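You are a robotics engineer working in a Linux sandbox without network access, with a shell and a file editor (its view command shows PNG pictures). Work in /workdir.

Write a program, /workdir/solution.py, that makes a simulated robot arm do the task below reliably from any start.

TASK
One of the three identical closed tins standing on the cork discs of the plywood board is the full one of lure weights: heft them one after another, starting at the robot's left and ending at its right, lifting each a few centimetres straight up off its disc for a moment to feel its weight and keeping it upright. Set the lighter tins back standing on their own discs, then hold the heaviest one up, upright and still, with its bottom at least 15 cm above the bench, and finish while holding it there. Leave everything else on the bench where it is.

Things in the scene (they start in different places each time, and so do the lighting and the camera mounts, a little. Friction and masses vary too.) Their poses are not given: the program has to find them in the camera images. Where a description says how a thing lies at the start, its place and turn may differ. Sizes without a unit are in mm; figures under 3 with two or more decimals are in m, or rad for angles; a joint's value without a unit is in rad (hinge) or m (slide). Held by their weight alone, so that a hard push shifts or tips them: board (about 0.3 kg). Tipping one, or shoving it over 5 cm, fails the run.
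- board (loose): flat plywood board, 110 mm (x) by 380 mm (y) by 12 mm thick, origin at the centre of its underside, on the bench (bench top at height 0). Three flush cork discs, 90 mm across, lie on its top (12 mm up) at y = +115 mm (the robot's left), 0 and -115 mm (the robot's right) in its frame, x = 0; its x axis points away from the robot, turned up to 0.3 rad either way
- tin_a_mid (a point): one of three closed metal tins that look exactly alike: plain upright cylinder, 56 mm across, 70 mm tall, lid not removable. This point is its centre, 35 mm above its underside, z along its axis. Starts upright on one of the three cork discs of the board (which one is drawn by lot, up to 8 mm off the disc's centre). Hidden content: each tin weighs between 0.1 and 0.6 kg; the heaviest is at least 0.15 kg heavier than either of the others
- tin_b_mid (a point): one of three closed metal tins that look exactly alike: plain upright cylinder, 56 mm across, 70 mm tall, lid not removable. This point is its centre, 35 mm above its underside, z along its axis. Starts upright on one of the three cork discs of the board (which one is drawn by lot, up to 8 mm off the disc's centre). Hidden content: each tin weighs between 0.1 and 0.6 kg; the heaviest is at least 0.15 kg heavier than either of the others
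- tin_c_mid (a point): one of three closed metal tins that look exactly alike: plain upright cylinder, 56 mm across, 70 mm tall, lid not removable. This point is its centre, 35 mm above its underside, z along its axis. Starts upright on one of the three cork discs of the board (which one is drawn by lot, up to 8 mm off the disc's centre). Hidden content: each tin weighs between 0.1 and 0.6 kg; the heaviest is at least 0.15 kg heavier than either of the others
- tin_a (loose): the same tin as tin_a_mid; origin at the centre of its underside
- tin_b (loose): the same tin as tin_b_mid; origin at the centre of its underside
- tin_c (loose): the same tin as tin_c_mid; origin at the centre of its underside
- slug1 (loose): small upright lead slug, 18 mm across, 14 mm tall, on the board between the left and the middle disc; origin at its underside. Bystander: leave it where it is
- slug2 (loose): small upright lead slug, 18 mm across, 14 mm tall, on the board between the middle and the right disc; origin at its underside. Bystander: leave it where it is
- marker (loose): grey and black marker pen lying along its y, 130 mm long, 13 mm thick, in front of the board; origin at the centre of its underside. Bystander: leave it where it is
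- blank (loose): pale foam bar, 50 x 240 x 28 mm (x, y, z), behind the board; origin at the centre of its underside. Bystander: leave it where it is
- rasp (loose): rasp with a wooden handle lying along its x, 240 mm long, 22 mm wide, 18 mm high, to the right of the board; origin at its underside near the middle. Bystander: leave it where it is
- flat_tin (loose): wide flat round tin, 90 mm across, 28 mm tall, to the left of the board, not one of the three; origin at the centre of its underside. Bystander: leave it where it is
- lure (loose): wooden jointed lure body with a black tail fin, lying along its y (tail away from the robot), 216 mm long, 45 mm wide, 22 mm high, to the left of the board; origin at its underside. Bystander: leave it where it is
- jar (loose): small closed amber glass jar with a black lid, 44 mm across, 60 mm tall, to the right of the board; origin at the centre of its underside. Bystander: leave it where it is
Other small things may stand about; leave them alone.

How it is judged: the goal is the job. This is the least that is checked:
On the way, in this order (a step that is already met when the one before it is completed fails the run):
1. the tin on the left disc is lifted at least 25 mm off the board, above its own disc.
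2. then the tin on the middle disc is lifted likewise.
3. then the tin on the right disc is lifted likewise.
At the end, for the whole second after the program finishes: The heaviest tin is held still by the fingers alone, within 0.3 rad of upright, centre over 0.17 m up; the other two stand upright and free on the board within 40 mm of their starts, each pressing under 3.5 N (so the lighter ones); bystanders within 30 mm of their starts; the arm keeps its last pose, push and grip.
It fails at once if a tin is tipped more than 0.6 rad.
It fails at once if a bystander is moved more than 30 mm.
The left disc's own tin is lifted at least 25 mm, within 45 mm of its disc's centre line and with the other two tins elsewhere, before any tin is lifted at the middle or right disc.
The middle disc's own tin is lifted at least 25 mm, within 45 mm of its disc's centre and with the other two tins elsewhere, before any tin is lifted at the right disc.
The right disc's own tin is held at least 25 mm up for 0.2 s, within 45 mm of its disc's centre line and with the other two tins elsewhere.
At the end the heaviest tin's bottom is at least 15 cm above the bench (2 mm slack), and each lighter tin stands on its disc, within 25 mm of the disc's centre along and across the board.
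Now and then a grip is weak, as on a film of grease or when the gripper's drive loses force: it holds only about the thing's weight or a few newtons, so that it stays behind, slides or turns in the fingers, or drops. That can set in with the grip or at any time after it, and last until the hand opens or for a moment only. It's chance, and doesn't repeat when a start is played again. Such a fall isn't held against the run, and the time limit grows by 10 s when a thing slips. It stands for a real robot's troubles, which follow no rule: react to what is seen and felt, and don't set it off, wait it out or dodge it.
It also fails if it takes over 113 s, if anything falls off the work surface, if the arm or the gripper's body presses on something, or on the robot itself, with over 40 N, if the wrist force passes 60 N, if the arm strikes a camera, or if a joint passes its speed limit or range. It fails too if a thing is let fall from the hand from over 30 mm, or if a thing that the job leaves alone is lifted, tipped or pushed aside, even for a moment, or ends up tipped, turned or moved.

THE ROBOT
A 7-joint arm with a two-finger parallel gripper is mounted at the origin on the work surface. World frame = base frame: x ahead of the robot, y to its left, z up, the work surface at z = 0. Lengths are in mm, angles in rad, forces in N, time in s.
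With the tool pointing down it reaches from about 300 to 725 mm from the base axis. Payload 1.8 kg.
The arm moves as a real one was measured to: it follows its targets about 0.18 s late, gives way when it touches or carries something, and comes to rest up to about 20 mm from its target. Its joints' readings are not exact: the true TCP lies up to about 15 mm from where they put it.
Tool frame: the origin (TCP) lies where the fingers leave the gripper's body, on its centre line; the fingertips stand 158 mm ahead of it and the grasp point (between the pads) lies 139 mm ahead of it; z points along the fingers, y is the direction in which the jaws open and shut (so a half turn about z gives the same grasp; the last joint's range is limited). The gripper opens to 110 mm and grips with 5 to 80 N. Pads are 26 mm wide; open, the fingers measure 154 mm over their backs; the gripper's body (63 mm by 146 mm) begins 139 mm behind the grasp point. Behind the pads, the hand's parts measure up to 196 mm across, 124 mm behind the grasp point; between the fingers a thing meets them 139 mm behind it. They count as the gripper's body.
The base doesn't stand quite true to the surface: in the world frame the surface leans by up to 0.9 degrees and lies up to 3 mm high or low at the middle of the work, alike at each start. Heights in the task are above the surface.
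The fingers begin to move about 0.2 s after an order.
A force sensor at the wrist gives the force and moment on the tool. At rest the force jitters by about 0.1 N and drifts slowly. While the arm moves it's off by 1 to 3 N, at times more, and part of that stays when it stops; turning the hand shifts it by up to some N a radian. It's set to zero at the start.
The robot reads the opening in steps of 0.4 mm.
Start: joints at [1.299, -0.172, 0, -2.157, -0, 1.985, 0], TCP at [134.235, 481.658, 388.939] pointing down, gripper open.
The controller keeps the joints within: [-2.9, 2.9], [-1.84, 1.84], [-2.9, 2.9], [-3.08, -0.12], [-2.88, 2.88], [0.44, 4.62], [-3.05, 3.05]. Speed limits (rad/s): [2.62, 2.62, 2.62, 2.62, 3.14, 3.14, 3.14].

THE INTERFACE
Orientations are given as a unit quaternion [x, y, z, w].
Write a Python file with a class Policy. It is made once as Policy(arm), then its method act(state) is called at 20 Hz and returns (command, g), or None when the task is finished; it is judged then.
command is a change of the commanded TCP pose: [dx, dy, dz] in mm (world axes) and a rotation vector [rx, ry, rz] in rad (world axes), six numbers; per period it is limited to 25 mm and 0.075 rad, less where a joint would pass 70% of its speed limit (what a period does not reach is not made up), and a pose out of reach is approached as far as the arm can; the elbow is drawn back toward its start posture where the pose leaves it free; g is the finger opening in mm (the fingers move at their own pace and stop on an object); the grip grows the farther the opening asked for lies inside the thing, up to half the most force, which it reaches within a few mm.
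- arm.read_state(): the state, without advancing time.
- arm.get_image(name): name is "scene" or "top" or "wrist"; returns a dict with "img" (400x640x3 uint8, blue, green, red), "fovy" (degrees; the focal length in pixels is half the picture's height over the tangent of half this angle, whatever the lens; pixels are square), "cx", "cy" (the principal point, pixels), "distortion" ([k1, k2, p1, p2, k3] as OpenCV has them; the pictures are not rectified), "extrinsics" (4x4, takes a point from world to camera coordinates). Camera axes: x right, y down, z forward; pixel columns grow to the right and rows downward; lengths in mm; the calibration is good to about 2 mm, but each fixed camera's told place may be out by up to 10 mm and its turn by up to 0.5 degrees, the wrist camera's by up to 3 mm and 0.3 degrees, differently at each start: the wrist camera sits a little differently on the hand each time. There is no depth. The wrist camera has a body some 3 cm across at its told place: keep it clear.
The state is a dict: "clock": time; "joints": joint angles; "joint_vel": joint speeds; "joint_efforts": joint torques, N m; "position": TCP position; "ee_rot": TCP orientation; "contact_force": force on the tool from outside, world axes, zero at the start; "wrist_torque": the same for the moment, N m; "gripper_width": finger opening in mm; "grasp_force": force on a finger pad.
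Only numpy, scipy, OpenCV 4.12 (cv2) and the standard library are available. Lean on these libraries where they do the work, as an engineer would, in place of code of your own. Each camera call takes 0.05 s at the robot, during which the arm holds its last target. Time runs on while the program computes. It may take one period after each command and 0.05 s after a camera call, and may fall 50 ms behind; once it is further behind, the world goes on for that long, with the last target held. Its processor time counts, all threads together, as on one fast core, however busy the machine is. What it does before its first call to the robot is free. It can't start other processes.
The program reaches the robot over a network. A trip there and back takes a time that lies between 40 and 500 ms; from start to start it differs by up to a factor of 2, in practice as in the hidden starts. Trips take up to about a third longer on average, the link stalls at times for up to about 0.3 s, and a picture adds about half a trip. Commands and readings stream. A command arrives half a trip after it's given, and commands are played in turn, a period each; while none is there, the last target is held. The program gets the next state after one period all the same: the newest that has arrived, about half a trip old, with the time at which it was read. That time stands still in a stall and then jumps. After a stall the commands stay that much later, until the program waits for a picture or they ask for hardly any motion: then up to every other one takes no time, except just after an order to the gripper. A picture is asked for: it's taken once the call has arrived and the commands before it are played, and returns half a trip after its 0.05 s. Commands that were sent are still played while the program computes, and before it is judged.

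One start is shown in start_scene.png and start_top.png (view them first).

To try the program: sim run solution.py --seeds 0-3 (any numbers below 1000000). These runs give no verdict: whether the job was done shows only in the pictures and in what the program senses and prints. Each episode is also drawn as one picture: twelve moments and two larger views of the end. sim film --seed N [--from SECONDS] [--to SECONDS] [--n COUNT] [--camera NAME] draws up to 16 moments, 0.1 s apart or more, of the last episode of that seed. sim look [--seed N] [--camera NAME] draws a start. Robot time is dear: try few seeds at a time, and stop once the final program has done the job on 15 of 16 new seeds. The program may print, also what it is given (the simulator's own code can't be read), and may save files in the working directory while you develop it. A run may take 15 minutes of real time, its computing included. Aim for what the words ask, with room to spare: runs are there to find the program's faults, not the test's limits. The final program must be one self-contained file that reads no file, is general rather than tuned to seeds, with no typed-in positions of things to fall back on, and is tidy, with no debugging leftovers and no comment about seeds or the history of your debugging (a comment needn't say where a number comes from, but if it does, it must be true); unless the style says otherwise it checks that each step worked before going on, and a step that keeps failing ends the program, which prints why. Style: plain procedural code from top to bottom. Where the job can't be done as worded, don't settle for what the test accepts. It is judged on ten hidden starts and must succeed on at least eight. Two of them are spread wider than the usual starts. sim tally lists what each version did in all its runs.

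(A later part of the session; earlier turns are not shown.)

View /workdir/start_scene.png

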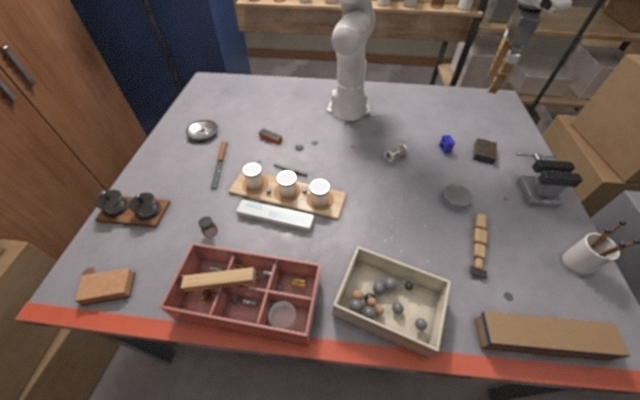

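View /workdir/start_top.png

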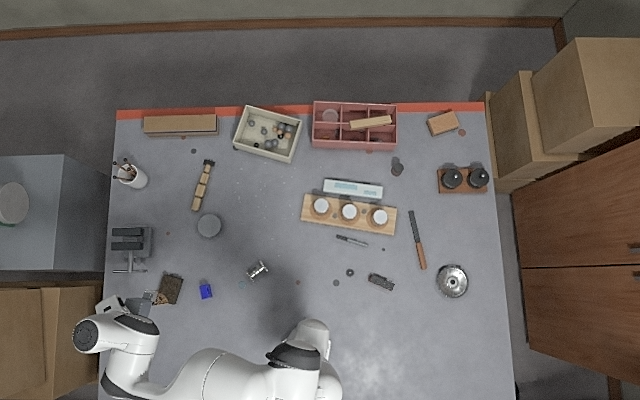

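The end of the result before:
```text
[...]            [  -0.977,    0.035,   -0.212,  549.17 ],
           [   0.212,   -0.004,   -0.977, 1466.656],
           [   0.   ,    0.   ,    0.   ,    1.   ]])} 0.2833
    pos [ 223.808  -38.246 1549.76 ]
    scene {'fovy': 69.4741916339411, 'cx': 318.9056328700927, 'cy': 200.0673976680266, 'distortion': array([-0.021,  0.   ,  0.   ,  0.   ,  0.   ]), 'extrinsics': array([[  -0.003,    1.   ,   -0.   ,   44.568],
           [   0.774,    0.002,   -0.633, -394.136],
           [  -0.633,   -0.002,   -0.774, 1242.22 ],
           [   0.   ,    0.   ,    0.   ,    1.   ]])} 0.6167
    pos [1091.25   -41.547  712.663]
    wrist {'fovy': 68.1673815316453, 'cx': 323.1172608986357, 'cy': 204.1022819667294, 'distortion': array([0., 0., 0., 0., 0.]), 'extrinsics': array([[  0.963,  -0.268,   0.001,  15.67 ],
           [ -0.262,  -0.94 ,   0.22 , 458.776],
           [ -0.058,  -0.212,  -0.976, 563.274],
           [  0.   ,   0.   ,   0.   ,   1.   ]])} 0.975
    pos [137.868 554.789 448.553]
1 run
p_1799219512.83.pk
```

```bash
cd /workdir; cat > coarse.py <<'E'
import numpy as np, cv2
def project(cam, pts):
    E=np.asarray(cam['extrinsics']); h=cam['img'].shape[0]
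    f=h/2/np.tan(np.radians(cam['fovy'])/2)
    p=np.asarray(pts,float)@E[:3,:3].T+E[:3,3]
    xy=p[...,:2]/p[...,2:]
    r2=(xy**2).sum(-1,keepdims=True)
    k=cam['distortion']
    return f*xy*(1+k[0]*r2+k[1]*r2**2)+[cam['cx'],cam['cy']]
def woodness(img):
    b,g,r=cv2.split(img.astype(np.float32))
    return (r-b)/(r+b+20)
def find_board(cam,dbg=False):
    cell=4.
    xs=np.arange(150,900,cell); ys=np.arange(-560,560,cell)
    X,Y=np.meshgrid(xs,ys,indexing='ij')
    uv=project(cam,np.dstack([X,Y,np.full_like(X,12)])).astype(np.float32)
    plan=cv2.remap(np.clip(woodness(cam['img']),0,.25),uv,None,cv2.INTER_LINEAR)
    E=np.asarray(cam['extrinsics']); eye=-E[:3,:3].T@E[:3,3]
    u,v=np.meshgrid(np.arange(-34,35)*cell,np.arange(-56,57)*cell,indexing='ij')
    best=(-1,)
    for yaw in np.arange(-.5,.51,.04):
        c,s=np.cos(yaw),np.sin(yaw)
        a,b=c*u+s*v,-s*u+c*v
        T=((abs(a)<55)&(abs(b)<190)).astype(np.float32)
        for y in (-115,0,115): T[np.hypot(a-8,b-y)<30]=0
        M=((abs(a)<80)&(abs(b)<215)).astype(np.float32)
        T=(T-T[M>0].mean())*M
        R=cv2.matchTemplate(plan,T,cv2.TM_CCORR)/(np.sum(T*T)*.25)
        _,m,_,(j,i)=cv2.minMaxLoc(R)
        if m>best[0]: best=(m,xs[i+34],ys[j+56],yaw,R,i,j)
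    if dbg:
        R=best[4].copy(); i,j=best[5:]; R[max(0,i-20):i+20,max(0,j-55):j+55]=0
        print(np.round(best[:4],2),'second',R.max())
    return best[:4]
E
cat > probe2.py <<'E'
import numpy as np, pickle, time, cv2
from scipy.spatial.transform import Rotation as Rot
E
cat coarse.py >> probe2.py; cat >> probe2.py <<'E'
np.set_printoptions(precision=2,suppress=True)
class Policy:
    def __init__(s,arm): s.arm=arm; s.gen=None; s.log=[]; s.ims=[]; s.g=100; s.tag=''
    def act(s,st):
        s.st=st
        if s.gen is None: s.gen=s.run()
        c=next(s.gen,None)
        s.log.append(dict(st,cmd=s.p.copy(),g=s.g,tag=s.tag))
        if c is None:
            pickle.dump((s.log,s.ims),open(f'/workdir/d/q_{time.time():.2f}.pk','wb')); return None
        return c,s.g
    def move(s,p,R,T):
        n=int(T*20); dp=p-s.p; dr=(R*s.R.inv()).as_rotvec()
        t=np.linspace(0,1,n+1); w=np.diff(t**3*(10-15*t+6*t*t))
        for k in w:
            s.p=s.p+dp*k
            yield np.r_[dp*k,dr*k]
        s.R=R
    def wait(s,T):
        for i in range(int(T*20)): yield np.zeros(6)
    def snap(s,n='wrist'):
        im=s.arm.get_image(n); im['name']=n; im['st']=s.arm.read_state(); s.ims.append(im); return im
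    def run(s):
        s.p=np.array(s.st['position']); s.R=Rot.from_quat(s.st['ee_rot'])
        m,x,y,yaw=find_board(s.snap('top')); print(m,x,y,yaw)
        a=yaw+np.pi/2
        R=Rot.from_euler('z',a)*Rot.from_euler('x',np.pi)
        ey=np.array([-np.sin(yaw),np.cos(yaw),0])
        for k,(o,z,T) in enumerate([(115,340,3),(115,280,1),(0,280,1.2),(-115,280,1.2),(-115,240+45,.5),(-115,325,1),(-115,285,1),(-115,325,1),(-115,285,2),(-115,325,2)]):
            p=np.array([x,y,z])+o*ey
            s.tag=f'm{k}'
            yield from s.move(p,R,T)
            s.tag=f'w{k}'
            yield from s.wait(1.5)
            print(k,s.st['position']-p,(Rot.from_quat(s.st['ee_rot'])*R.inv()).as_rotvec()*57.3,s.st['contact_force'],s.st['joints'])
            if k<4: s.snap()
E
python3 -c "
import pickle,glob,cv2
from coarse import *
D=pickle.load(open(glob.glob('d/p_*')[0],'rb'))
for i in range(1,7):
    c=dict(D['top'],img=cv2.imread(f'pics/look_{i}.png')); find_board(c,True)
"
```

```text
[4.2e-01 5.9e+02 7.6e+01 2.6e-01] second 0.13626254
[ 4.20e-01  5.18e+02 -1.24e+02 -2.20e-01] second 0.1649977
[ 3.90e-01  5.86e+02 -1.48e+02 -2.00e-02] second 0.13588153
[ 5.20e-01  4.86e+02 -4.40e+01 -3.40e-01] second 0.18880977
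[ 4.30e-01  4.66e+02  1.32e+02 -6.00e-02] second 0.20254156
[ 3.60e-01  5.42e+02  2.80e+01 -1.40e-01] second 0.15628456
```

```bash
cd /workdir; sim run probe2.py --seeds 1-2; python3 -c "
import pickle,glob,cv2,numpy as np
rows=[]
for f in sorted(glob.glob('d/q_*')):
    L,I=pickle.load(open(f,'rb')); rows.append(np.vstack([i['img'] for i in I[1:]]))
cv2.imwrite('m.png',np.hstack(rows))"
```

View /workdir/m.png

```text
seed 1: ran (32.56 s)
  peaks (forces smoothed over 0.04 s; joint_speed as a share of its limit): {'wrist_N': 0.96, 'joint_speed': 0.31}
  printed:
    0.42384016513824463 590.0 76.0 0.25999999999999956
    0 [-2.44 -0.36 -4.1 ] [ 0.53  0.13 -0.54] [ 1.11  1.5  -0.29] [ 0.56  0.13 -0.25 -1.93  0.05  2.06 -1.53]
    1 [-0.09  0.81 -2.46] [ 0.47  1.53 -0.48] [1.13 1.37 0.06] [ 0.42  0.21 -0.1  -1.98  0.05  2.16 -1.53]
    2 [-3.95  0.64 -2.65] [ 0.68  1.41 -0.74] [ 1.65  1.34 -0.16] [ 0.21  0.21 -0.09 -1.98  0.04  2.16 -1.72]
    3 [-3.36  1.26 -3.01] [ 0.62  0.03 -0.68] [ 1.36  1.52 -0.07] [ 0.01  0.28 -0.07 -1.89  0.04  2.16 -1.9 ]
    4 [-0.88  1.41 -4.82] [ 0.87 -0.37 -0.49] [ 1.01  1.22 -0.12] [-0.02  0.28 -0.04 -1.88  0.03  2.16 -1.9 ]
    5 [ 3.28  1.07 -6.81] [ 0.97 -0.25 -0.22] [ 1.22  1.31 -0.08] [-0.04  0.25 -0.02 -1.82  0.03  2.07 -1.9 ]
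    6 [ 0.13  0.95 -1.15] [ 1.03  1.39 -0.25] [ 1.38  1.32 -0.03] [-0.04  0.29 -0.02 -1.85  0.03  2.11 -1.9 ]
    7 [ 3.24  1.03 -7.14] [ 0.99 -0.24 -0.15] [1.33 1.77 0.14] [-0.04  0.25 -0.02 -1.82  0.02  2.07 -1.9 ]
    8 [-0.21  0.92  0.83] [ 1.03  1.34 -0.21] [ 1.38  1.37 -0.25] [-0.05  0.29 -0.01 -1.85  0.02  2.11 -1.9 ]
    9 [ 3.67  1.04 -8.68] [ 0.99 -0.2  -0.14] [ 1.18  1.39 -0.1 ] [-0.05  0.25 -0.01 -1.82  0.02  2.07 -1.9 ]
seed 2: ran (32.37 s)
  peaks (forces smoothed over 0.04 s; joint_speed as a share of its limit): {'wrist_N': 0.99, 'joint_speed': 0.28}
  printed:
    0.40628889203071594 530.0 -140.0 -0.2600000000000001
    0 [-2.91  0.05 -3.81] [ 0.04  0.27 -0.49] [ 0.4  -0.11  0.58] [ 0.31  0.05 -0.37 -2.05  0.02  2.08 -1.37]
    1 [ 0.32 -0.19 -2.17] [-0.01  1.25 -0.55] [-0.22 -0.18 -0.15] [ 0.09  0.13 -0.15 -2.1   0.02  2.2  -1.37]
    2 [ 5.33 -0.79 -4.41] [ 0.66  1.47 -0.65] [ 0.1  -0.23 -0.24] [-0.14  0.11 -0.12 -2.12  0.02  2.2  -1.57]
    3 [-3.85  3.06 -2.88] [ 0.9   1.   -0.59] [ 0.11 -0.25 -0.15] [-0.37  0.11 -0.1  -2.12  0.02  2.2  -1.78]
    4 [-1.27  2.24 -4.8 ] [ 0.97  0.5  -0.57] [-0.19  0.19  0.21] [-0.41  0.11 -0.06 -2.11  0.02  2.2  -1.78]
    5 [ 3.94  0.11 -7.09] [ 0.74 -0.56 -0.5 ] [ 0.02 -0.28  0.03] [-0.44  0.07 -0.03 -2.06  0.02  2.13 -1.78]
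    6 [ 1.1   1.29 -0.95] [ 1.43  0.91 -0.56] [-0.17 -0.07 -0.17] [-0.45  0.12 -0.02 -2.09  0.02  2.18 -1.78]
    7 [ 3.89  0.23 -6.61] [ 0.78 -0.61 -0.49] [-0.25 -0.36 -0.05] [-0.45  0.07 -0.02 -2.06  0.02  2.13 -1.78]
    8 [0.89 1.44 0.92] [ 1.44  0.84 -0.56] [ 0.16 -0.29  0.14] [-0.45  0.11 -0.02 -2.09  0.02  2.18 -1.78]
    9 [ 4.25  0.09 -8.59] [ 0.82 -0.55 -0.49] [-0.47 -0.21  0.05] [-0.45  0.08 -0.01 -2.06  0.02  2.14 -1.78]
seed 1 drawn, picture: /workdir/pics/film_3_1.png
seed 2 drawn, picture: /workdir/pics/film_3_2.png
2 run
```

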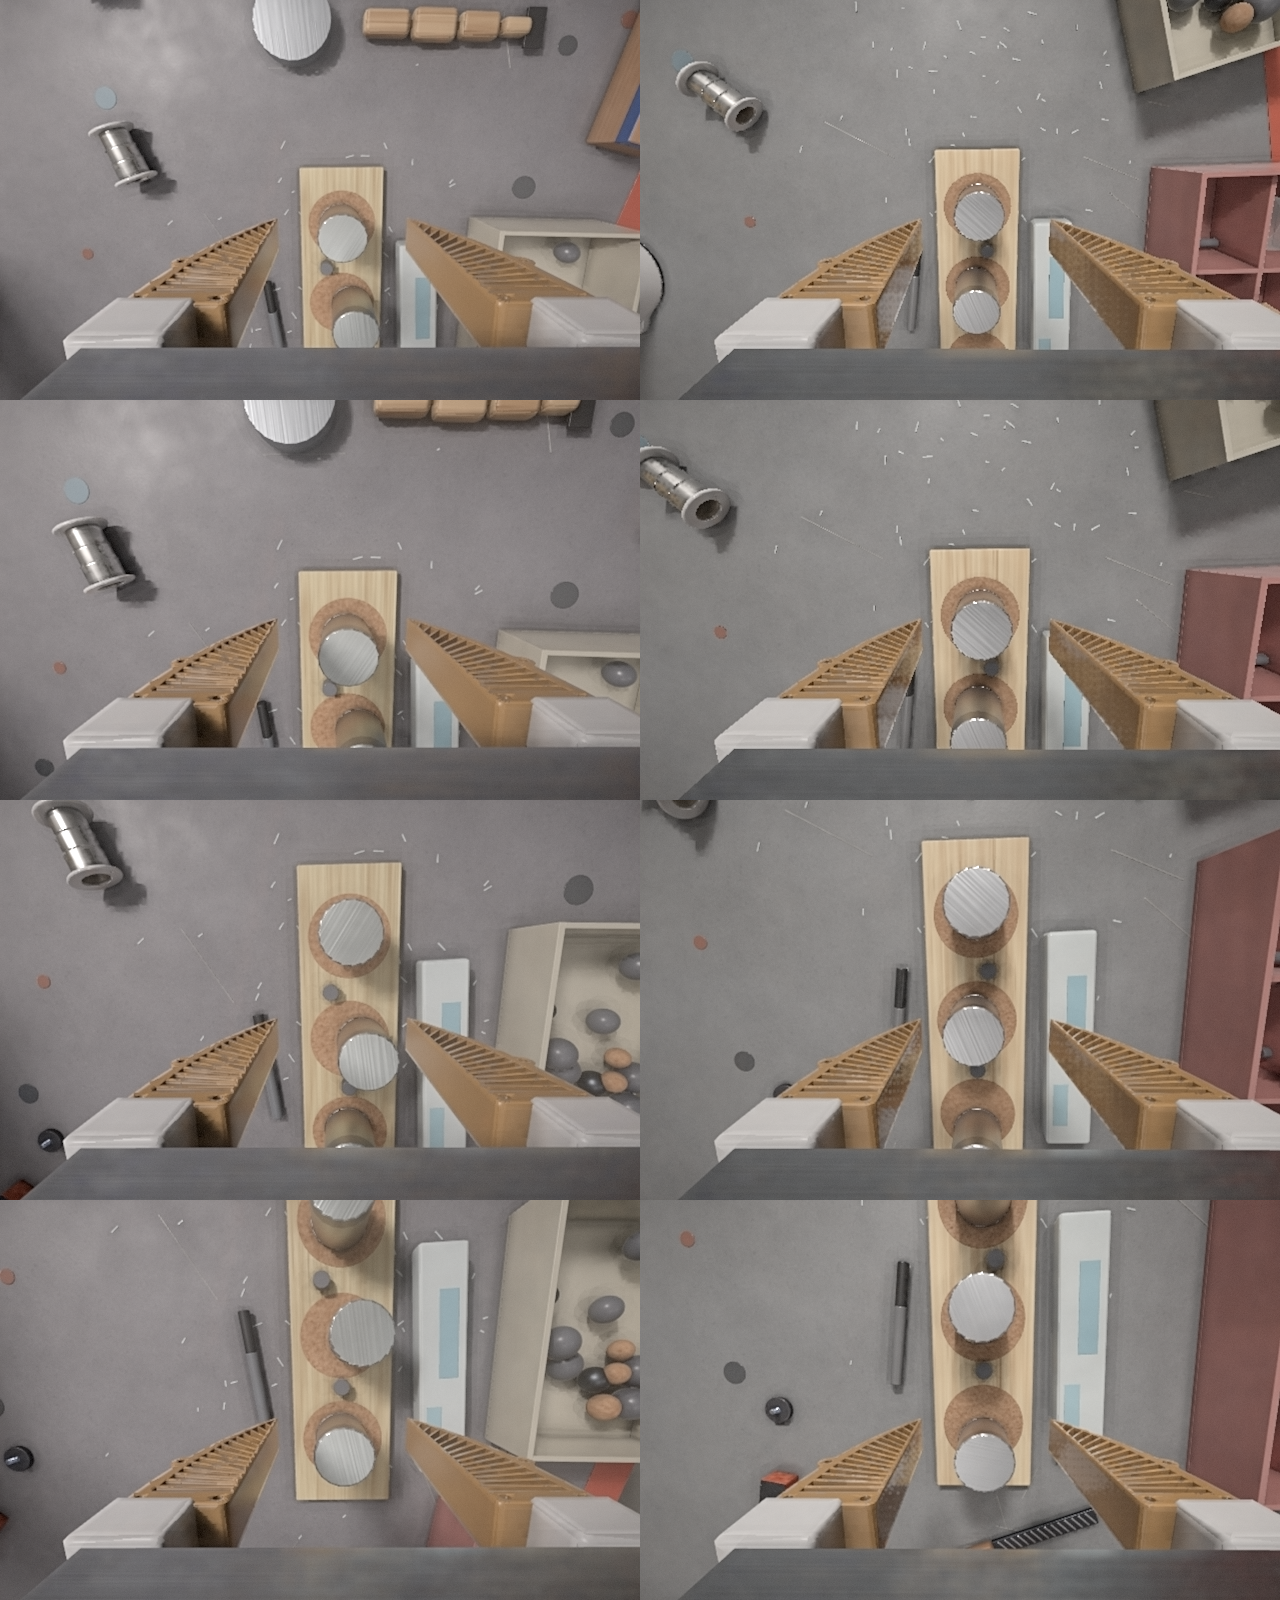

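```bash
cd /workdir; cat > lid.py <<'E'
import numpy as np, cv2
from scipy.optimize import least_squares
from coarse import project, woodness
TIN_R=28.
def sample(image,uv):
    return cv2.remap(image,uv.astype(np.float32),None,cv2.INTER_LINEAR,borderMode=cv2.BORDER_REPLICATE)
def find_lid(cam,guess,reach=35,dbg=None):
    wood=woodness(cam['img'])
    half=reach+40
    g=np.arange(-half,half+1.)
    X,Y=np.meshgrid(g,g,indexing='ij')
    plan=sample(np.clip(wood,0.05,.2),project(cam,guess+np.dstack([X,Y,0*X])))
    rr=np.hypot(*np.mgrid[-40:41,-40:41])
    inner,ring=rr<26,(rr>30)&(rr<38)
    T=(ring/ring.sum()-inner/inner.sum()).astype(np.float32)
    _,m,_,(j,i)=cv2.minMaxLoc(cv2.matchTemplate(plan,T,cv2.TM_CCORR))
    c=guess+[i-reach,j-reach,0]
    a=np.linspace(0,2*np.pi,90,endpoint=False)
    rays=np.c_[np.cos(a),np.sin(a),0*a]
    E=np.asarray(cam['extrinsics']); eye=-E[:3,:3].T@E[:3,3]
    img=cam['img'].astype(np.float32)
    warm=img[...,2]-img[...,0]
    for span in (8,4):
        rad=TIN_R+np.arange(-span,span+.1,.25)
        P=sample(warm,project(cam,c+rays[:,None]*rad[:,None]))
        G=cv2.GaussianBlur(np.gradient(P,axis=1),(0,0),sigmaX=3,sigmaY=.7)
        k=G.argmax(1); ok=(G.max(1)>.35*np.percentile(G.max(1),75))&(k>0)&(k<len(rad)-1)
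        d=c+rays[ok]*rad[k[ok],None]-eye
        def res(p):
            q=eye+d*((p[2]-eye[2])/d[:,2:])
            return np.hypot(*(q-p)[:,:2].T)-TIN_R
        f=least_squares(res,c,loss='cauchy',f_scale=.5); c=f.x
    inl=abs(f.fun)<1
    if dbg is not None:
        for p,o in zip(project(cam,eye+d),inl): cv2.circle(dbg,tuple(np.int32((p+.5)*3)),1,(0,255,0) if o else (0,0,255),-1)
    return c,inl.sum()/90,m,f.fun[inl].std()
if __name__=='__main__':
    import pickle,glob
    from coarse import find_board
    np.set_printoptions(precision=1,suppress=True)
    rows=[]
    for f in sorted(glob.glob('d/q_*')):
        L,I=pickle.load(open(f,'rb')); m,x,y,yaw=find_board(I[0]); row=[]
        for im,os in zip(I[1:],[(115,),(115,),(115,0),(0,-115)]):
            dbg=cv2.resize(im['img'],None,fx=3,fy=3,interpolation=cv2.INTER_CUBIC)
            for o in os:
                g=np.array([x-o*np.sin(yaw),y+o*np.cos(yaw),82])
                r=find_lid(im,g,dbg=dbg); print(o,r[0],r[0]-g,np.round(r[1:],2))
            row.append(dbg[250:950,820:1240])
        rows.append(np.hstack(row))
    cv2.imwrite('m.png',np.vstack(rows))
E
python3 lid.py
```

View /workdir/m.png

```text
115 [571.1 156.6  87.9] [ 10.7 -30.5   5.9] [1.  0.1 0.3]
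115 [570.6 157.7  87.1] [ 10.1 -29.5   5.1] [1.  0.1 0.3]
115 [569.7 155.3  84. ] [  9.3 -31.9   2. ] [1.  0.1 0.2]
0 [614.5  49.2  90.4] [ 24.5 -26.8   8.4] [0.8 0.1 0.4]
0 [613.6  46.1  85.3] [ 23.6 -29.9   3.3] [0.8 0.1 0.3]
-115 [627.1 -62.2  91.5] [  7.5 -27.1   9.5] [1.  0.1 0.3]
115 [553.8 -39.8  86. ] [ -5.8 -10.9   4. ] [1.  0.1 0.3]
115 [553.4 -38.4  86.1] [-6.2 -9.5  4.1] [0.9 0.1 0.2]
115 [552.1 -40.1  84.8] [ -7.5 -11.2   2.8] [1.  0.1 0.3]
0 [ 519.9 -150.4   87. ] [-10.1 -10.4   5. ] [0.9 0.1 0.2]
0 [ 518.2 -151.9   85.8] [-11.8 -11.9   3.8] [1.  0.1 0.2]
-115 [ 486.1 -283.5   89. ] [-14.3 -32.4   7. ] [0.8 0.1 0.2]
```

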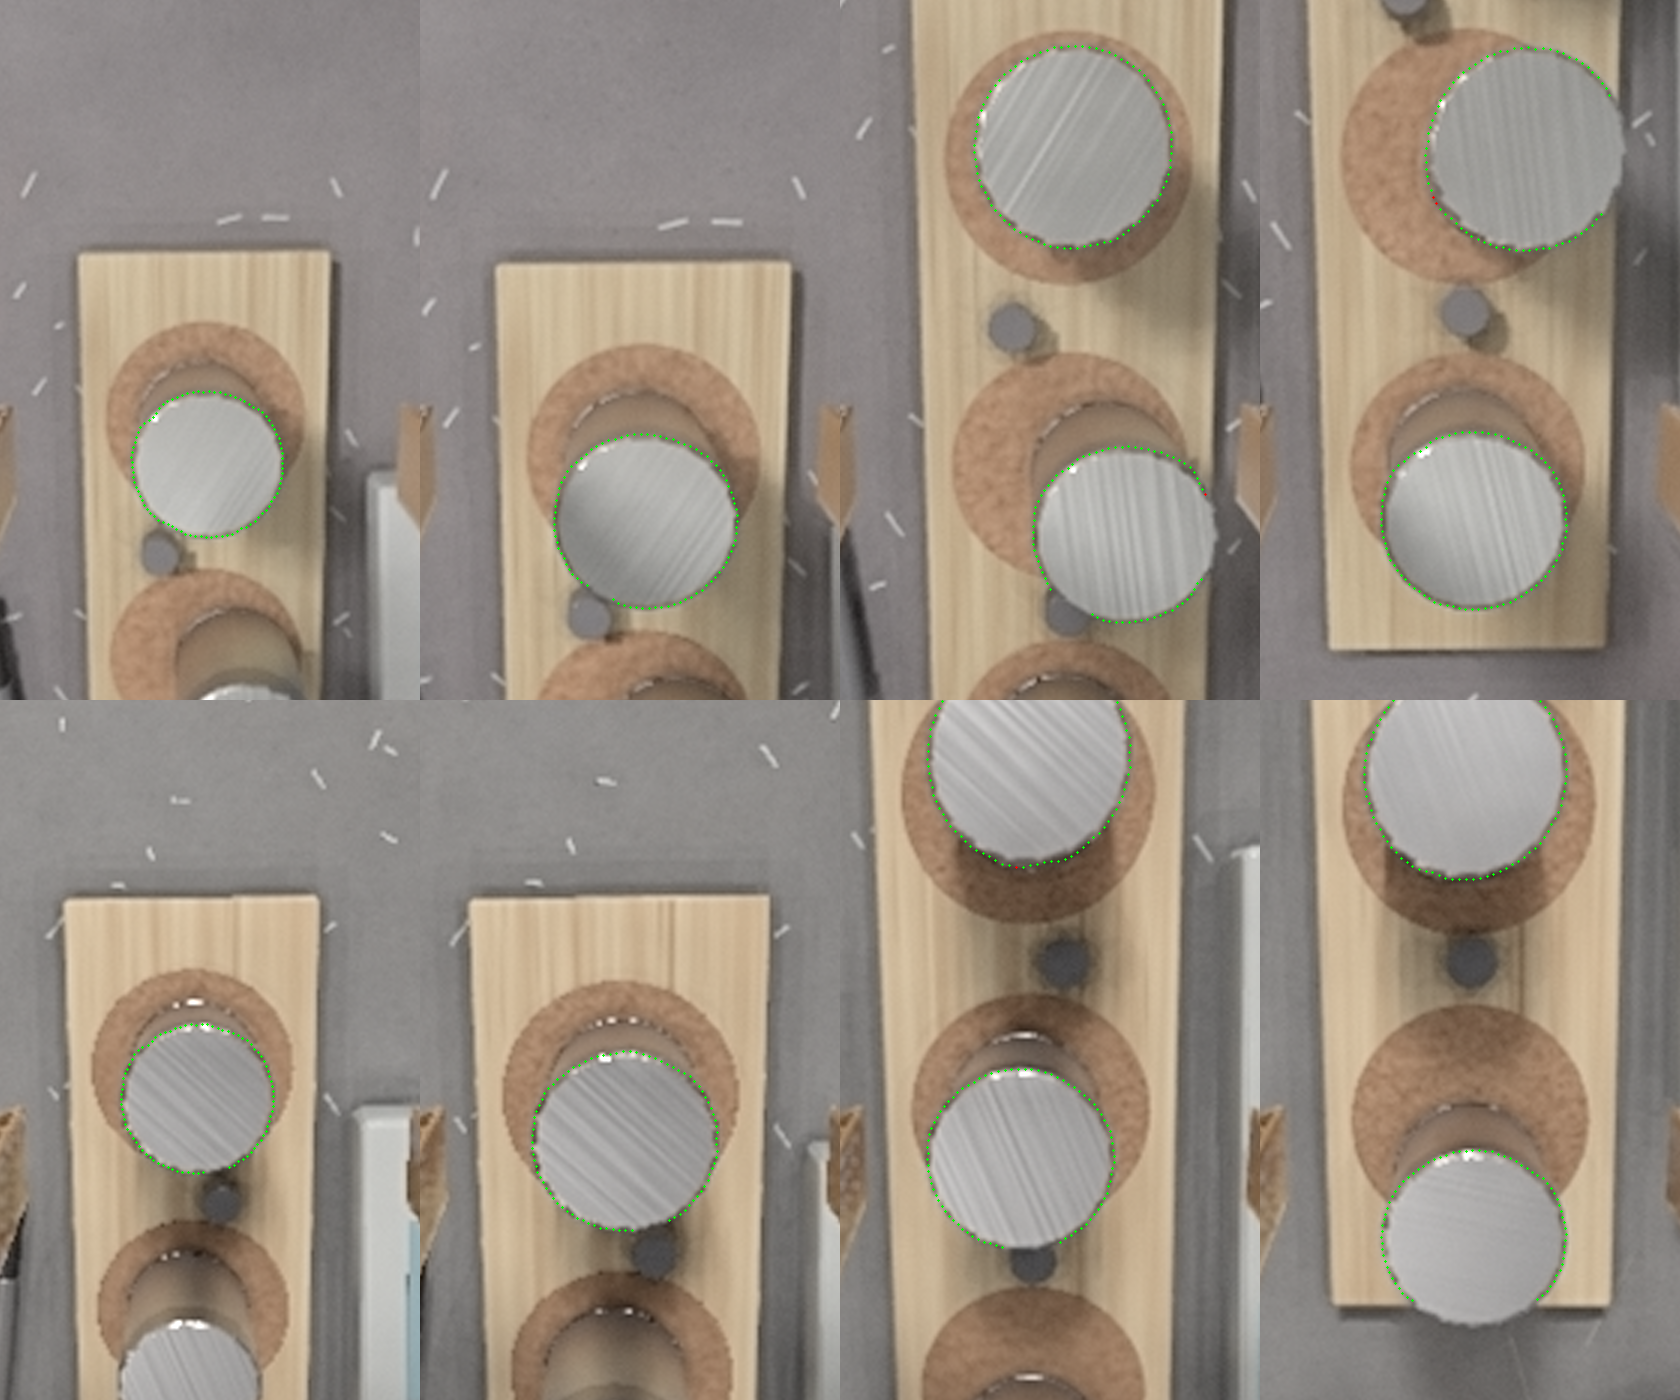

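```bash
cd /workdir; cat > solution.py <<'E'
"""Heft three tins from left to right, then hold the heaviest one up.

The job is written top to bottom in do_job(). Every step that takes time is a
generator that yields one arm command per control period. Lengths are in mm.
Positions are those of the grasp point, in the frame of the arm's own readings:
the tins are located with the wrist camera, so the readings' error cancels.
"""
from types import SimpleNamespace

import cv2
import numpy as np
from scipy.optimize import least_squares
from scipy.spatial.transform import Rotation

PERIOD = 0.05
UP = np.array([0.0, 0.0, 1.0])
GRASP_POINT = np.array([0.0, 0.0, 139.0])   # in the tool frame

BOARD_HALF = (55.0, 190.0)
BOARD_TOP = 12.0
DISCS = (("left", 115.0), ("middle", 0.0), ("right", -115.0))
TIN_RADIUS = 28.0
TIN_HEIGHT = 70.0

SURVEY_HEIGHT = 200.0    # grasp point above the bench, with the whole board in view
HOVER = 45.0             # grasp point above the lid between grasps
GRIP_DEPTH = 27.0        # grasp point below the lid; the tips clear the foam bar
HEFT = 45.0              # lift for weighing
MIN_HEFT = 32.0
SHOW = 170.0             # final lift off the board
MIN_SHOW = 152.0
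OPEN = 96.0
SHUT = 40.0
MIN_WEIGHT = 0.5         # N, half of the lightest possible tin
MAX_SLIDE = 5.0          # of the lid in the hand
BUMP = 12.0              # N of unexpected force that stops a descent
TRIES = 4


class JobFailed(Exception):
    """A step kept failing; the message says why."""


# ---------------------------------------------------------------- vision

def project(cam, points):
    """Pixel positions of an array of world points."""
    pose = np.asarray(cam["extrinsics"], float)
    f = cam["img"].shape[0] / 2 / np.tan(np.radians(cam["fovy"]) / 2)
    matrix = np.array([[f, 0, cam["cx"]], [0, f, cam["cy"]], [0, 0, 1]])
    local = points.reshape(-1, 3) @ pose[:3, :3].T + pose[:3, 3]
    pixels, _ = cv2.projectPoints(local, np.zeros(3), np.zeros(3), matrix,
                                  np.asarray(cam["distortion"], float))
    return pixels.reshape(points.shape[:-1] + (2,))


def sample(cam, image, points):
    """Values of a one-channel image at a 2-D grid of world points."""
    return cv2.remap(image, project(cam, points).astype(np.float32), None, cv2.INTER_LINEAR)


def plan_view(cam, centre, half_x, half_y, cell):
    """Map of a level patch: 1 where it has the colour of wood or cork, 0 where grey."""
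    blue, _, red = cv2.split(cam["img"].astype(np.float32))
    wood = np.clip(((red - blue) / (red + blue + 20) - 0.05) / 0.15, 0, 1)
    x, y = np.mgrid[-half_x:half_x + 1, -half_y:half_y + 1] * cell
    return sample(cam, wood, centre + np.dstack([x, y, 0 * x]))


def best_match(plan, template, cell):
    """Score of the template's best place and its offset from the map's centre."""
    scores = cv2.matchTemplate(plan, template.astype(np.float32), cv2.TM_CCORR)
    _, score, _, (col, row) = cv2.minMaxLoc(scores)
    return score, cell * np.array([row - scores.shape[0] // 2, col - scores.shape[1] // 2, 0])


def find_board(cam, centre, reach_x, reach_y, yaws):
    """Centre and yaw of the board (a wooden strip with three grey spots), or None."""
    cell, half_x, half_y = 4.0, 42, 56
    plan = plan_view(cam, centre, half_x + int(reach_x / cell), half_y + int(reach_y / cell), cell)
    x, y = np.mgrid[-half_x:half_x + 1, -half_y:half_y + 1] * cell
    matches = []
    for yaw in yaws:
        across = x * np.cos(yaw) + y * np.sin(yaw)
        along = y * np.cos(yaw) - x * np.sin(yaw)
        wood = (abs(across) < BOARD_HALF[0]) & (abs(along) < BOARD_HALF[1])
        around = (abs(across) < BOARD_HALF[0] + 20) & (abs(along) < BOARD_HALF[1] + 20)
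        for _, offset in DISCS:
            wood &= np.hypot(across, along - offset) > TIN_RADIUS
        grey = around & ~wood
        matches.append(best_match(plan, wood / wood.sum() - grey / grey.sum(), cell) + (yaw,))
    score, shift, yaw = max(matches, key=lambda match: match[0])
    print("board", score, centre + shift, yaw) #DEV
    return (centre + shift, yaw) if score > 0.25 else None


def find_lid(cam, guess, reach):
    """Centre of the lid near guess, or None. Its height follows from its known size."""
    radius = np.hypot(*np.mgrid[-38:39, -38:39])
    inside, ring = radius < TIN_RADIUS - 2, (radius > TIN_RADIUS + 2) & (radius < 38)
    plan = plan_view(cam, guess, 38 + reach, 38 + reach, 1.0)
    centre = guess + best_match(plan, ring / ring.sum() - inside / inside.sum(), 1.0)[1]

    pose = np.asarray(cam["extrinsics"], float)
    eye = -pose[:3, :3].T @ pose[:3, 3]
    warmth = cam["img"][..., 2].astype(np.float32) - cam["img"][..., 0]
    angles = np.linspace(0, 2 * np.pi, 90, endpoint=False)
    spokes = np.c_[np.cos(angles), np.sin(angles), 0 * angles]
    for span in (9, 4):
        # The rim is where grey turns to wood colour along each spoke.
        radii = TIN_RADIUS + np.arange(-span, span + 0.1, 0.25)
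        profile = sample(cam, warmth, centre + spokes[:, None] * radii[:, None])
        slope = cv2.GaussianBlur(np.gradient(profile, axis=1), (0, 0), sigmaX=3, sigmaY=0.7)
        edge, strength = slope.argmax(axis=1), slope.max(axis=1)
        seen = (strength > 0.35 * np.percentile(strength, 75)) & (edge > 0) & (edge < len(radii) - 1)
        if seen.sum() < 20:
            return None
        rays = centre + spokes[seen] * radii[edge[seen], None] - eye
        fit = least_squares(rim_error, centre, args=(eye, rays), loss="cauchy", f_scale=0.5)
        centre = fit.x
    share = np.sum(abs(fit.fun) < 1) / len(spokes)
    print("  lid", centre, centre - guess, round(share, 2)) #DEV
    return centre if share > 0.45 else None


def rim_error(centre, eye, rays):
    """How far each sight ray misses the rim of a level lid."""
    hits = eye + rays * (centre[2] - eye[2]) / rays[:, 2:]
    return np.linalg.norm(hits - centre, axis=1) - TIN_RADIUS


# ---------------------------------------------------------------- motion

def hand(robot):
    """The grasp point as the arm reads it."""
    return robot.state["position"] + Rotation.from_quat(robot.state["ee_rot"]).apply(GRASP_POINT)


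def force(robot):
    return np.asarray(robot.state["contact_force"], float)


def wait(robot, seconds):
    """Hold the target until the readings have advanced by so many seconds."""
    end = robot.state["clock"] + seconds
    while robot.state["clock"] < end:
        yield np.zeros(6)


def settle(robot):
    """Wait until the commands sent have been played and the hand is at rest."""
    yield from wait(robot, robot.lag)
    for _ in range(10):
        before = hand(robot)
        yield from wait(robot, 0.14)
        if np.linalg.norm(hand(robot) - before) < 0.4:
            return


def glide(robot, shift, speed, turn=np.zeros(3), stop=None):
    """Shift the target smoothly at a mean speed. False if stop() cut the move short."""
    seconds = 0.3 + max(np.linalg.norm(shift) / speed, np.linalg.norm(turn) / 0.5)
    phase = np.linspace(0, np.pi, int(seconds / PERIOD) + 1)
    for share in np.diff(-np.cos(phase) / 2):
        if stop and stop():
            return False
        yield share * np.r_[shift, turn]
    return True


def go_to(robot, goal, speed, tolerance, stop=None):
    """Bring the hand to goal, correcting for the arm's give. False if stopped."""
    for gain in (1.0, 1.0, 0.8, 0.8):
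        if not (yield from glide(robot, gain * (goal - hand(robot)), speed, stop=stop)):
            return False
        yield from settle(robot)
        print("  go", round(robot.state["clock"], 1), hand(robot) - goal, force(robot)) #DEV
        if stop and stop():
            return False
        if np.linalg.norm(goal - hand(robot)) < tolerance:
            break
    return True


def set_fingers(robot, opening):
    """Order an opening and wait until the fingers have stopped."""
    robot.opening = opening
    yield from wait(robot, robot.lag + 0.15)
    for _ in range(15):
        before = robot.state["gripper_width"]
        yield from wait(robot, 0.14)
        if abs(robot.state["gripper_width"] - before) < 0.5:
            return


def mean_lift_force(robot):
    """The vertical wrist force, averaged at rest."""
    readings = []
    for _ in range(8):
        yield from wait(robot, 0.04)
        readings.append(force(robot)[2])
    return np.mean(readings)


def look_for_lid(robot, guess, reach):
    """Locate a lid with the wrist camera; None if three pictures don't show it."""
    for _ in range(3):
        cam = robot.arm.get_image("wrist")
        yield np.zeros(6)
        lid = find_lid(cam, guess, reach)
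        if lid is not None:
            return lid
    return None


# ---------------------------------------------------------------- steps

def survey(robot):
    """Move over the board, jaws across it, and return the tins from left to right."""
    for _ in range(TRIES):
        asked = robot.state["clock"]
        cam = robot.arm.get_image("top")
        yield np.zeros(6)
        # A picture takes a trip and a half, which tells how late the arm will answer.
        robot.lag = np.clip((robot.state["clock"] - asked) / 1.5, 0.1, 0.6) + 0.15
        board = find_board(cam, np.array([520.0, 0.0, BOARD_TOP]), 240, 360, np.arange(-0.48, 0.5, 0.04))
        if board:
            break
    else:
        raise JobFailed("the top camera does not show the board")
    centre, yaw = board
    print("lag", robot.lag) #DEV

    pointing_down = Rotation.from_euler("xz", [np.pi, yaw + np.pi / 2])
    turn = (pointing_down * Rotation.from_quat(robot.state["ee_rot"]).inv()).as_rotvec()
    yield from glide(robot, np.r_[centre[:2], SURVEY_HEIGHT] - hand(robot), 230, turn)
    yield from settle(robot)

    for _ in range(TRIES):
        cam = robot.arm.get_image("wrist")
        yield np.zeros(6)
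        board = find_board(cam, centre, 60, 60, yaw + np.arange(-0.08, 0.09, 0.02))
        if not board:
            continue
        along = np.array([-np.sin(board[1]), np.cos(board[1]), 0])
        lids = [find_lid(cam, board[0] + offset * along + TIN_HEIGHT * UP, 30) for _, offset in DISCS]
        if all(lid is not None for lid in lids):
            return [SimpleNamespace(name=name, lid=lid, home=None, weight=None)
                    for (name, _), lid in zip(DISCS, lids)]
    raise JobFailed("the wrist camera does not show three tins on the board")


def grasp(robot, tin):
    """Close the fingers on a standing tin. Returns the grip's record, or None if it missed."""
    robot.opening = OPEN
    if np.linalg.norm((hand(robot) - tin.lid)[:2]) > 30 or hand(robot)[2] > tin.lid[2]:
        yield from go_to(robot, tin.lid + HOVER * UP, 130, 12)
        lid = yield from look_for_lid(robot, tin.lid, 35)
        if lid is None:
            raise JobFailed(f"the {tin.name} tin is not standing where it was")
        tin.lid = lid

    free = force(robot)
    for _ in range(TRIES):
        if not (yield from go_to(robot, tin.lid - GRIP_DEPTH * UP, 80, 3,
                                 stop=lambda: np.linalg.norm(force(robot) - free) > BUMP)):
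            print(f"{tin.name} tin: the fingers met something on the way down")
            yield from rise_clear(robot, tin)
            return None
        lid = yield from look_for_lid(robot, tin.lid, 20)
        if lid is None:
            yield from rise_clear(robot, tin)
            return None
        tin.lid = lid
        if np.linalg.norm(lid - GRIP_DEPTH * UP - hand(robot)) < 4.5:
            break
    if tin.home is None:
        tin.home = tin.lid

    tare = yield from mean_lift_force(robot)
    yield from set_fingers(robot, SHUT)
    print("  shut", round(robot.state["clock"], 1), robot.state["gripper_width"], robot.state["grasp_force"], force(robot), tare) #DEV
    if abs(robot.state["gripper_width"] - 2 * TIN_RADIUS) > 10:
        print(f"{tin.name} tin: the fingers did not close on it")
        yield from set_fingers(robot, OPEN)
        yield from rise_clear(robot, tin)
        return None
    return SimpleNamespace(tare=tare, lid=tin.lid - hand(robot), squeeze=robot.state["grasp_force"])


def rise_clear(robot, tin):
    """Draw the open fingers straight up, above the lids."""
    yield from glide(robot, (tin.lid[2] + HOVER - hand(robot)[2]) * UP, 130)
    yield from settle(robot)


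def lift(robot, tin, grip, height, least):
    """Raise the tin over its disc and return its weight, or None if the grip is failing."""
    if not (yield from go_to(robot, tin.home + height * UP - grip.lid, 70, height - least)):
        return None
    weight = grip.tare - (yield from mean_lift_force(robot))
    lid = yield from look_for_lid(robot, hand(robot) + grip.lid, 20)
    print("  lifted", round(robot.state["clock"], 1), weight, None if lid is None else (lid - hand(robot) - grip.lid, lid - tin.home)) #DEV
    if lid is None or weight < MIN_WEIGHT:
        return None
    return weight


def set_down(robot, tin, grip):
    """Lower the tin until its disc carries it, and let go."""
    yield from go_to(robot, tin.home - grip.lid, 60, 5, stop=lambda: force(robot)[2] > grip.tare + 3)
    for _ in range(8):
        if force(robot)[2] > grip.tare:
            break
        yield from glide(robot, -2.5 * UP, 60)
        yield from settle(robot)
        print("  down", round(robot.state["clock"], 1), hand(robot) + grip.lid - tin.home, force(robot)) #DEV
    yield from set_fingers(robot, OPEN)
    print("  open", round(robot.state["clock"], 1), force(robot)) #DEV


def heft(robot, tin):
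    """Lift a tin a few centimetres and weigh it. Returns the grip, with the tin in the air."""
    for _ in range(TRIES):
        grip = yield from grasp(robot, tin)
        if grip is None:
            continue
        weight = yield from lift(robot, tin, grip, HEFT, MIN_HEFT)
        if weight is not None:
            tin.weight = weight
            print(f"{tin.name} tin weighs {weight:.2f} N")
            return grip
        yield from set_down(robot, tin, grip)
    raise JobFailed(f"the {tin.name} tin could not be lifted in {TRIES} tries")


def do_job(robot):
    tins = yield from survey(robot)
    for tin in tins:
        grip = yield from heft(robot, tin)
        if tin is tins[-1] and tin is max(tins, key=lambda t: t.weight):
            break
        yield from set_down(robot, tin, grip)
        yield from rise_clear(robot, tin)
    heaviest = max(tins, key=lambda t: t.weight)
    if heaviest is not tins[-1]:
        grip = yield from heft(robot, heaviest)
    yield from lift(robot, heaviest, grip, SHOW, MIN_SHOW)
    print(f"holding up the {heaviest.name} tin")


class Policy:
    def __init__(self, arm):
        self.robot = SimpleNamespace(arm=arm, state=None, opening=110.0, lag=None)
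        self.steps = do_job(self.robot)

    def act(self, state):
        self.robot.state = state
        try:
            return next(self.steps), self.robot.opening
        except StopIteration:
            return None
        except JobFailed as reason:
            print(f"giving up: {reason}")
            return None
E
cat > wrap.txt <<'E'

import pickle, time
np.set_printoptions(precision=1,suppress=True)
_P=Policy
class _A:
    def __init__(s,arm): s.a=arm; s.ims=[]
    def get_image(s,n):
        im=s.a.get_image(n); s.ims.append(dict(im,name=n,st=s.a.read_state())); return im
    def read_state(s): return s.a.read_state()
class Policy(_P):
    def __init__(s,arm):
        s.A=_A(arm); s.L=[]; super().__init__(s.A)
    def act(s,st):
        r=super().act(st); s.L.append(dict(st,out=r))
        if r is None or (st['clock']>108 and len(s.L)%40==0):
            n=f'/workdir/d/r_{time.time():.0f}.pk'; print(n); pickle.dump((s.L,s.A.ims),open(n,'wb'))
        return r
E
cat solution.py wrap.txt > dev.py; sim run dev.py --seeds 3-4
```

```text
seed 3: ran (8.35 s)
  peaks (forces smoothed over 0.04 s; joint_speed as a share of its limit): {'wrist_N': 0.76, 'joint_speed': 0.28}
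  printed:
    board 0.39696863293647766 [ 580. -144.   12.] 0.039999999999999813
    lag 0.3222
    board 0.43930551409721375 [ 584. -192.   12.] 0.03999999999999983
      lid [569.5 -76.2  54. ] [ -9.9   0.8 -28. ] 0.3
      lid [ 583.9 -148.6   91.4] [-0.1 43.4  9.4] 0.97
      lid [ 588.4 -281.6   91.9] [-0.2 25.3  9.9] 0.48
    board 0.44053247570991516 [ 584. -192.   12.] 0.03999999999999983
      lid [567.5 -70.  115.1] [-11.9   7.1  33.1] 0.21
      lid [ 583.9 -148.6   91.4] [-0.1 43.4  9.4] 1.0
      lid [ 588.2 -281.1   93. ] [-0.4 25.8 11. ] 0.47
    board 0.4394719898700714 [ 584. -192.   12.] 0.03999999999999983
      lid [567.9 -69.8 113. ] [-11.5   7.3  31. ] 0.24
      lid [ 583.8 -148.6   91.4] [-0.2 43.4  9.4] 0.92
      lid [ 588.2 -280.4   93.8] [-0.4 26.5 11.8] 0.59
    board 0.44002047181129456 [ 584. -192.   12.] 0.03999999999999983
      lid [570.7 -74.7  55.6] [ -8.7   2.4 -26.4] 0.26
      lid [ 584.  -148.7   91.1] [-0.  43.3  9.1] 0.93
      lid [ 588.1 -279.9   94.5] [-0.5 27.  12.5] 0.58
    giving up: the wrist camera does not show three tins on the board
    /workdir/d/r_1799219691.pk
seed 4: ran (81.05 s)
  peaks (forces smoothed over 0.04 s; joint_speed as a share of its limit): {'wrist_N': 5.26, 'joint_speed': 0.23}
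  printed:
    board 0.5844322443008423 [492. -56.  12.] -0.2400000000000001
    lag 0.3722
    board 0.46188464760780334 [500. -72.  12.] -0.2600000000000001
      lid [525.7  44.4  83.5] [-3.8  5.3  1.5] 0.93
      lid [494.9 -67.3  88. ] [-5.1  4.7  6. ] 1.0
      lid [ 472.9 -169.4   90.3] [ 2.5 13.7  8.3] 0.99
      go 7.3 [ 0.9 -2.6 -0.6] [ 0.6 -0.1  0.1]
      lid [526.8  47.5  83.7] [1.1 3.  0.2] 1.0
      go 9.5 [ 4.4 -0.2  1.5] [ 0.3 -0.1  0.3]
      go 10.6 [ 2.1  1.1 -1. ] [ 0.1 -0.2  0.3]
      lid [526.3  49.4  83.6] [-0.5  1.9 -0.1] 0.96
      shut 12.4 54.054 39.54327063955134 [0.1 0.2 1. ] 0.1986776590518809
      go 14.1 [ 2.9  1.8 -6.5] [ 0.5 -0.1 -1.4]
      lid [531.7  50.6 122.7] [ 2.4 -0.6  0.6] 0.8
      lifted 14.9 1.6438338143889044 (array([ 2.4, -0.6,  0.6]), array([ 5.4,  1.2, 39. ]))
    left tin weighs 1.64 N
      go 16.4 [-6.6 -1.   5.3] [-0.2 -0.2 -1.3]
      go 17.5 [-5.2 -0.4  0.1] [ 0.3  0.1 -1.1]
      go 18.6 [-1.3 -0.1  0.2] [ 0.2 -0.3 -1.4]
      down 19.5 [-1.3 -0.   0. ] [ 0.  -0.3 -0.1]
      down 20.4 [-1.3 -0.  -0. ] [-0.5 -0.3  1.3]
      open 21.4 [-0.1 -0.1  0.2]
      go 24.9 [ 4.8  0.4 -1.7] [ 0.1  0.  -0.2]
      lid [494.6 -66.4  86.7] [-0.3  0.9 -1.3] 1.0
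      go 27.3 [-11.8  -0.5   4.6] [0.1 0.1 0.1]
      go 28.6 [-5.5  0.5  0.3] [ 0.1 -0.3  0.2]
      go 29.7 [-0.6  0.1  0.1] [-0.1 -0.1 -0.3]
      lid [494.2 -64.6  85.9] [-0.3  1.8 -0.9] 0.93
      shut 31.4 53.676 24.803907805035124 [-0.  -0.1 -0.9] -0.3583447825797226
      go 33.1 [  7.4  -0.5 -14.6] [-0.1 -0.1 -4.8]
      go 34.4 [ 3.2 -0.1  0.7] [ 0.2 -0.1 -4.9]
      lid [498.6 -65.1 130.7] [ 1.2 -0.3 -0.8] 0.83
      lifted 35.2 4.558745693168721 (array([ 1.2, -0.3, -0.8]), array([ 4.4, -0.5, 44.9]))
    middle tin weighs 4.56 N
      go 36.8 [-10.2   0.9   5.3] [ 0.3 -0.  -4.8]
      go 38.0 [-5.3  0.7  2.4] [-0.2 -0.2 -4. ]
      go 39.2 [-0.7  0.1  2.4] [-0.9  0.3 -2.2]
      down 40.1 [-0.7  0.1  2.3] [-1.1  0.4 -1. ]
      down 40.9 [-0.7  0.1  2.2] [-1.4  0.4  0.6]
      open 41.9 [ 0.4 -0.3 -0.1]
      go 45.1 [ 5.2 -2.4 -1.9] [-0.   0.2 -0.3]
      lid [ 470.6 -172.    86.9] [-2.3 -2.5 -3.4] 0.96
      go 47.4 [-12.2   2.2   5.3] [ 0.2 -0.4 -0.1]
      go 48.8 [-5.3  1.7 -0.2] [0.5 0.1 0. ]
      go 50.0 [-0.5  0.3  0. ] [ 0.2 -0.   0. ]
      lid [ 470.6 -170.3   85.8] [-0.1  1.7 -1.1] 1.0
      shut 51.8 52.92 39.80286756152054 [ 0.1 -0.   0.2] -0.11390668520084173
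      go 53.4 [ 9.2 -2.8 -9.8] [ 0.3 -0.2 -2.5]
      go 54.9 [ 4.5 -1.4  0.4] [ 0.2  0.1 -2.4]
      lid [ 475.3 -171.8  130.3] [ 0.2 -0.1 -0.8] 0.6
      lifted 55.8 2.3084175001398517 (array([ 0.2, -0.1, -0.8]), array([ 4.7, -1.5, 44.5]))
    right tin weighs 2.31 N
      go 57.5 [-11.2   3.7   5.4] [ 0.3 -0.1 -2.4]
      go 58.9 [-5.   1.8  0.4] [ 0.4  0.2 -2.2]
      go 60.0 [-0.4  0.1  0.2] [ 0.3 -0.  -2.1]
      down 60.8 [-0.5  0.1  0.2] [ 0.1  0.1 -0.8]
      down 61.7 [-0.5  0.2  0.1] [-0.5  0.1  0.7]
      open 62.6 [ 0.2 -0.2 -0. ]
      go 65.8 [ 4.4 -3.  -1.7] [ 0.2 -0.4 -0.1]
      lid [492.5 -66.1  86.8] [-1.7 -1.5  1. ] 0.99
      go 68.0 [-11.9   2.7   5. ] [ 0.3 -0.1 -0.1]
      go 69.2 [-5.5  0.9  0.1] [ 0.4 -0.1  0. ]
      go 70.3 [-0.6  0.1  0.2] [ 0.2 -0.3 -0. ]
      lid [492.3 -64.4  85.7] [-0.2  1.7 -1.1] 0.96
      shut 72.1 53.298 31.393151426600525 [-0.5  0.1  0. ] 0.047984044646164514
      go 73.7 [  7.2  -1.  -14.8] [ 0.2  0.1 -4.9]
      go 75.1 [ 2.9 -0.6  0.8] [ 0.4 -0.1 -4.9]
      lid [498.3 -65.3 129. ] [ 1.1 -0.1 -2.7] 0.84
      lifted 76.0 4.904021761347296 (array([ 1.1, -0.1, -2.7]), array([ 4. , -0.7, 43.1]))
    middle tin weighs 4.90 N
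      go 78.7 [-0.9  0.4 -2.5] [ 0.3 -0.  -5. ]
      lid [494.2 -64.4 249.1] [ 0.9 -0.2 -4.2] 0.51
      lifted 79.5 5.061197344642372 (array([ 0.9, -0.2, -4.2]), array([ -0. ,   0.2, 163.2]))
    holding up the middle tin
    /workdir/d/r_1799219755.pk
seed 3 drawn, picture: /workdir/pics/film_5_3.png
seed 4 drawn, picture: /workdir/pics/film_5_4.png
2 run
```

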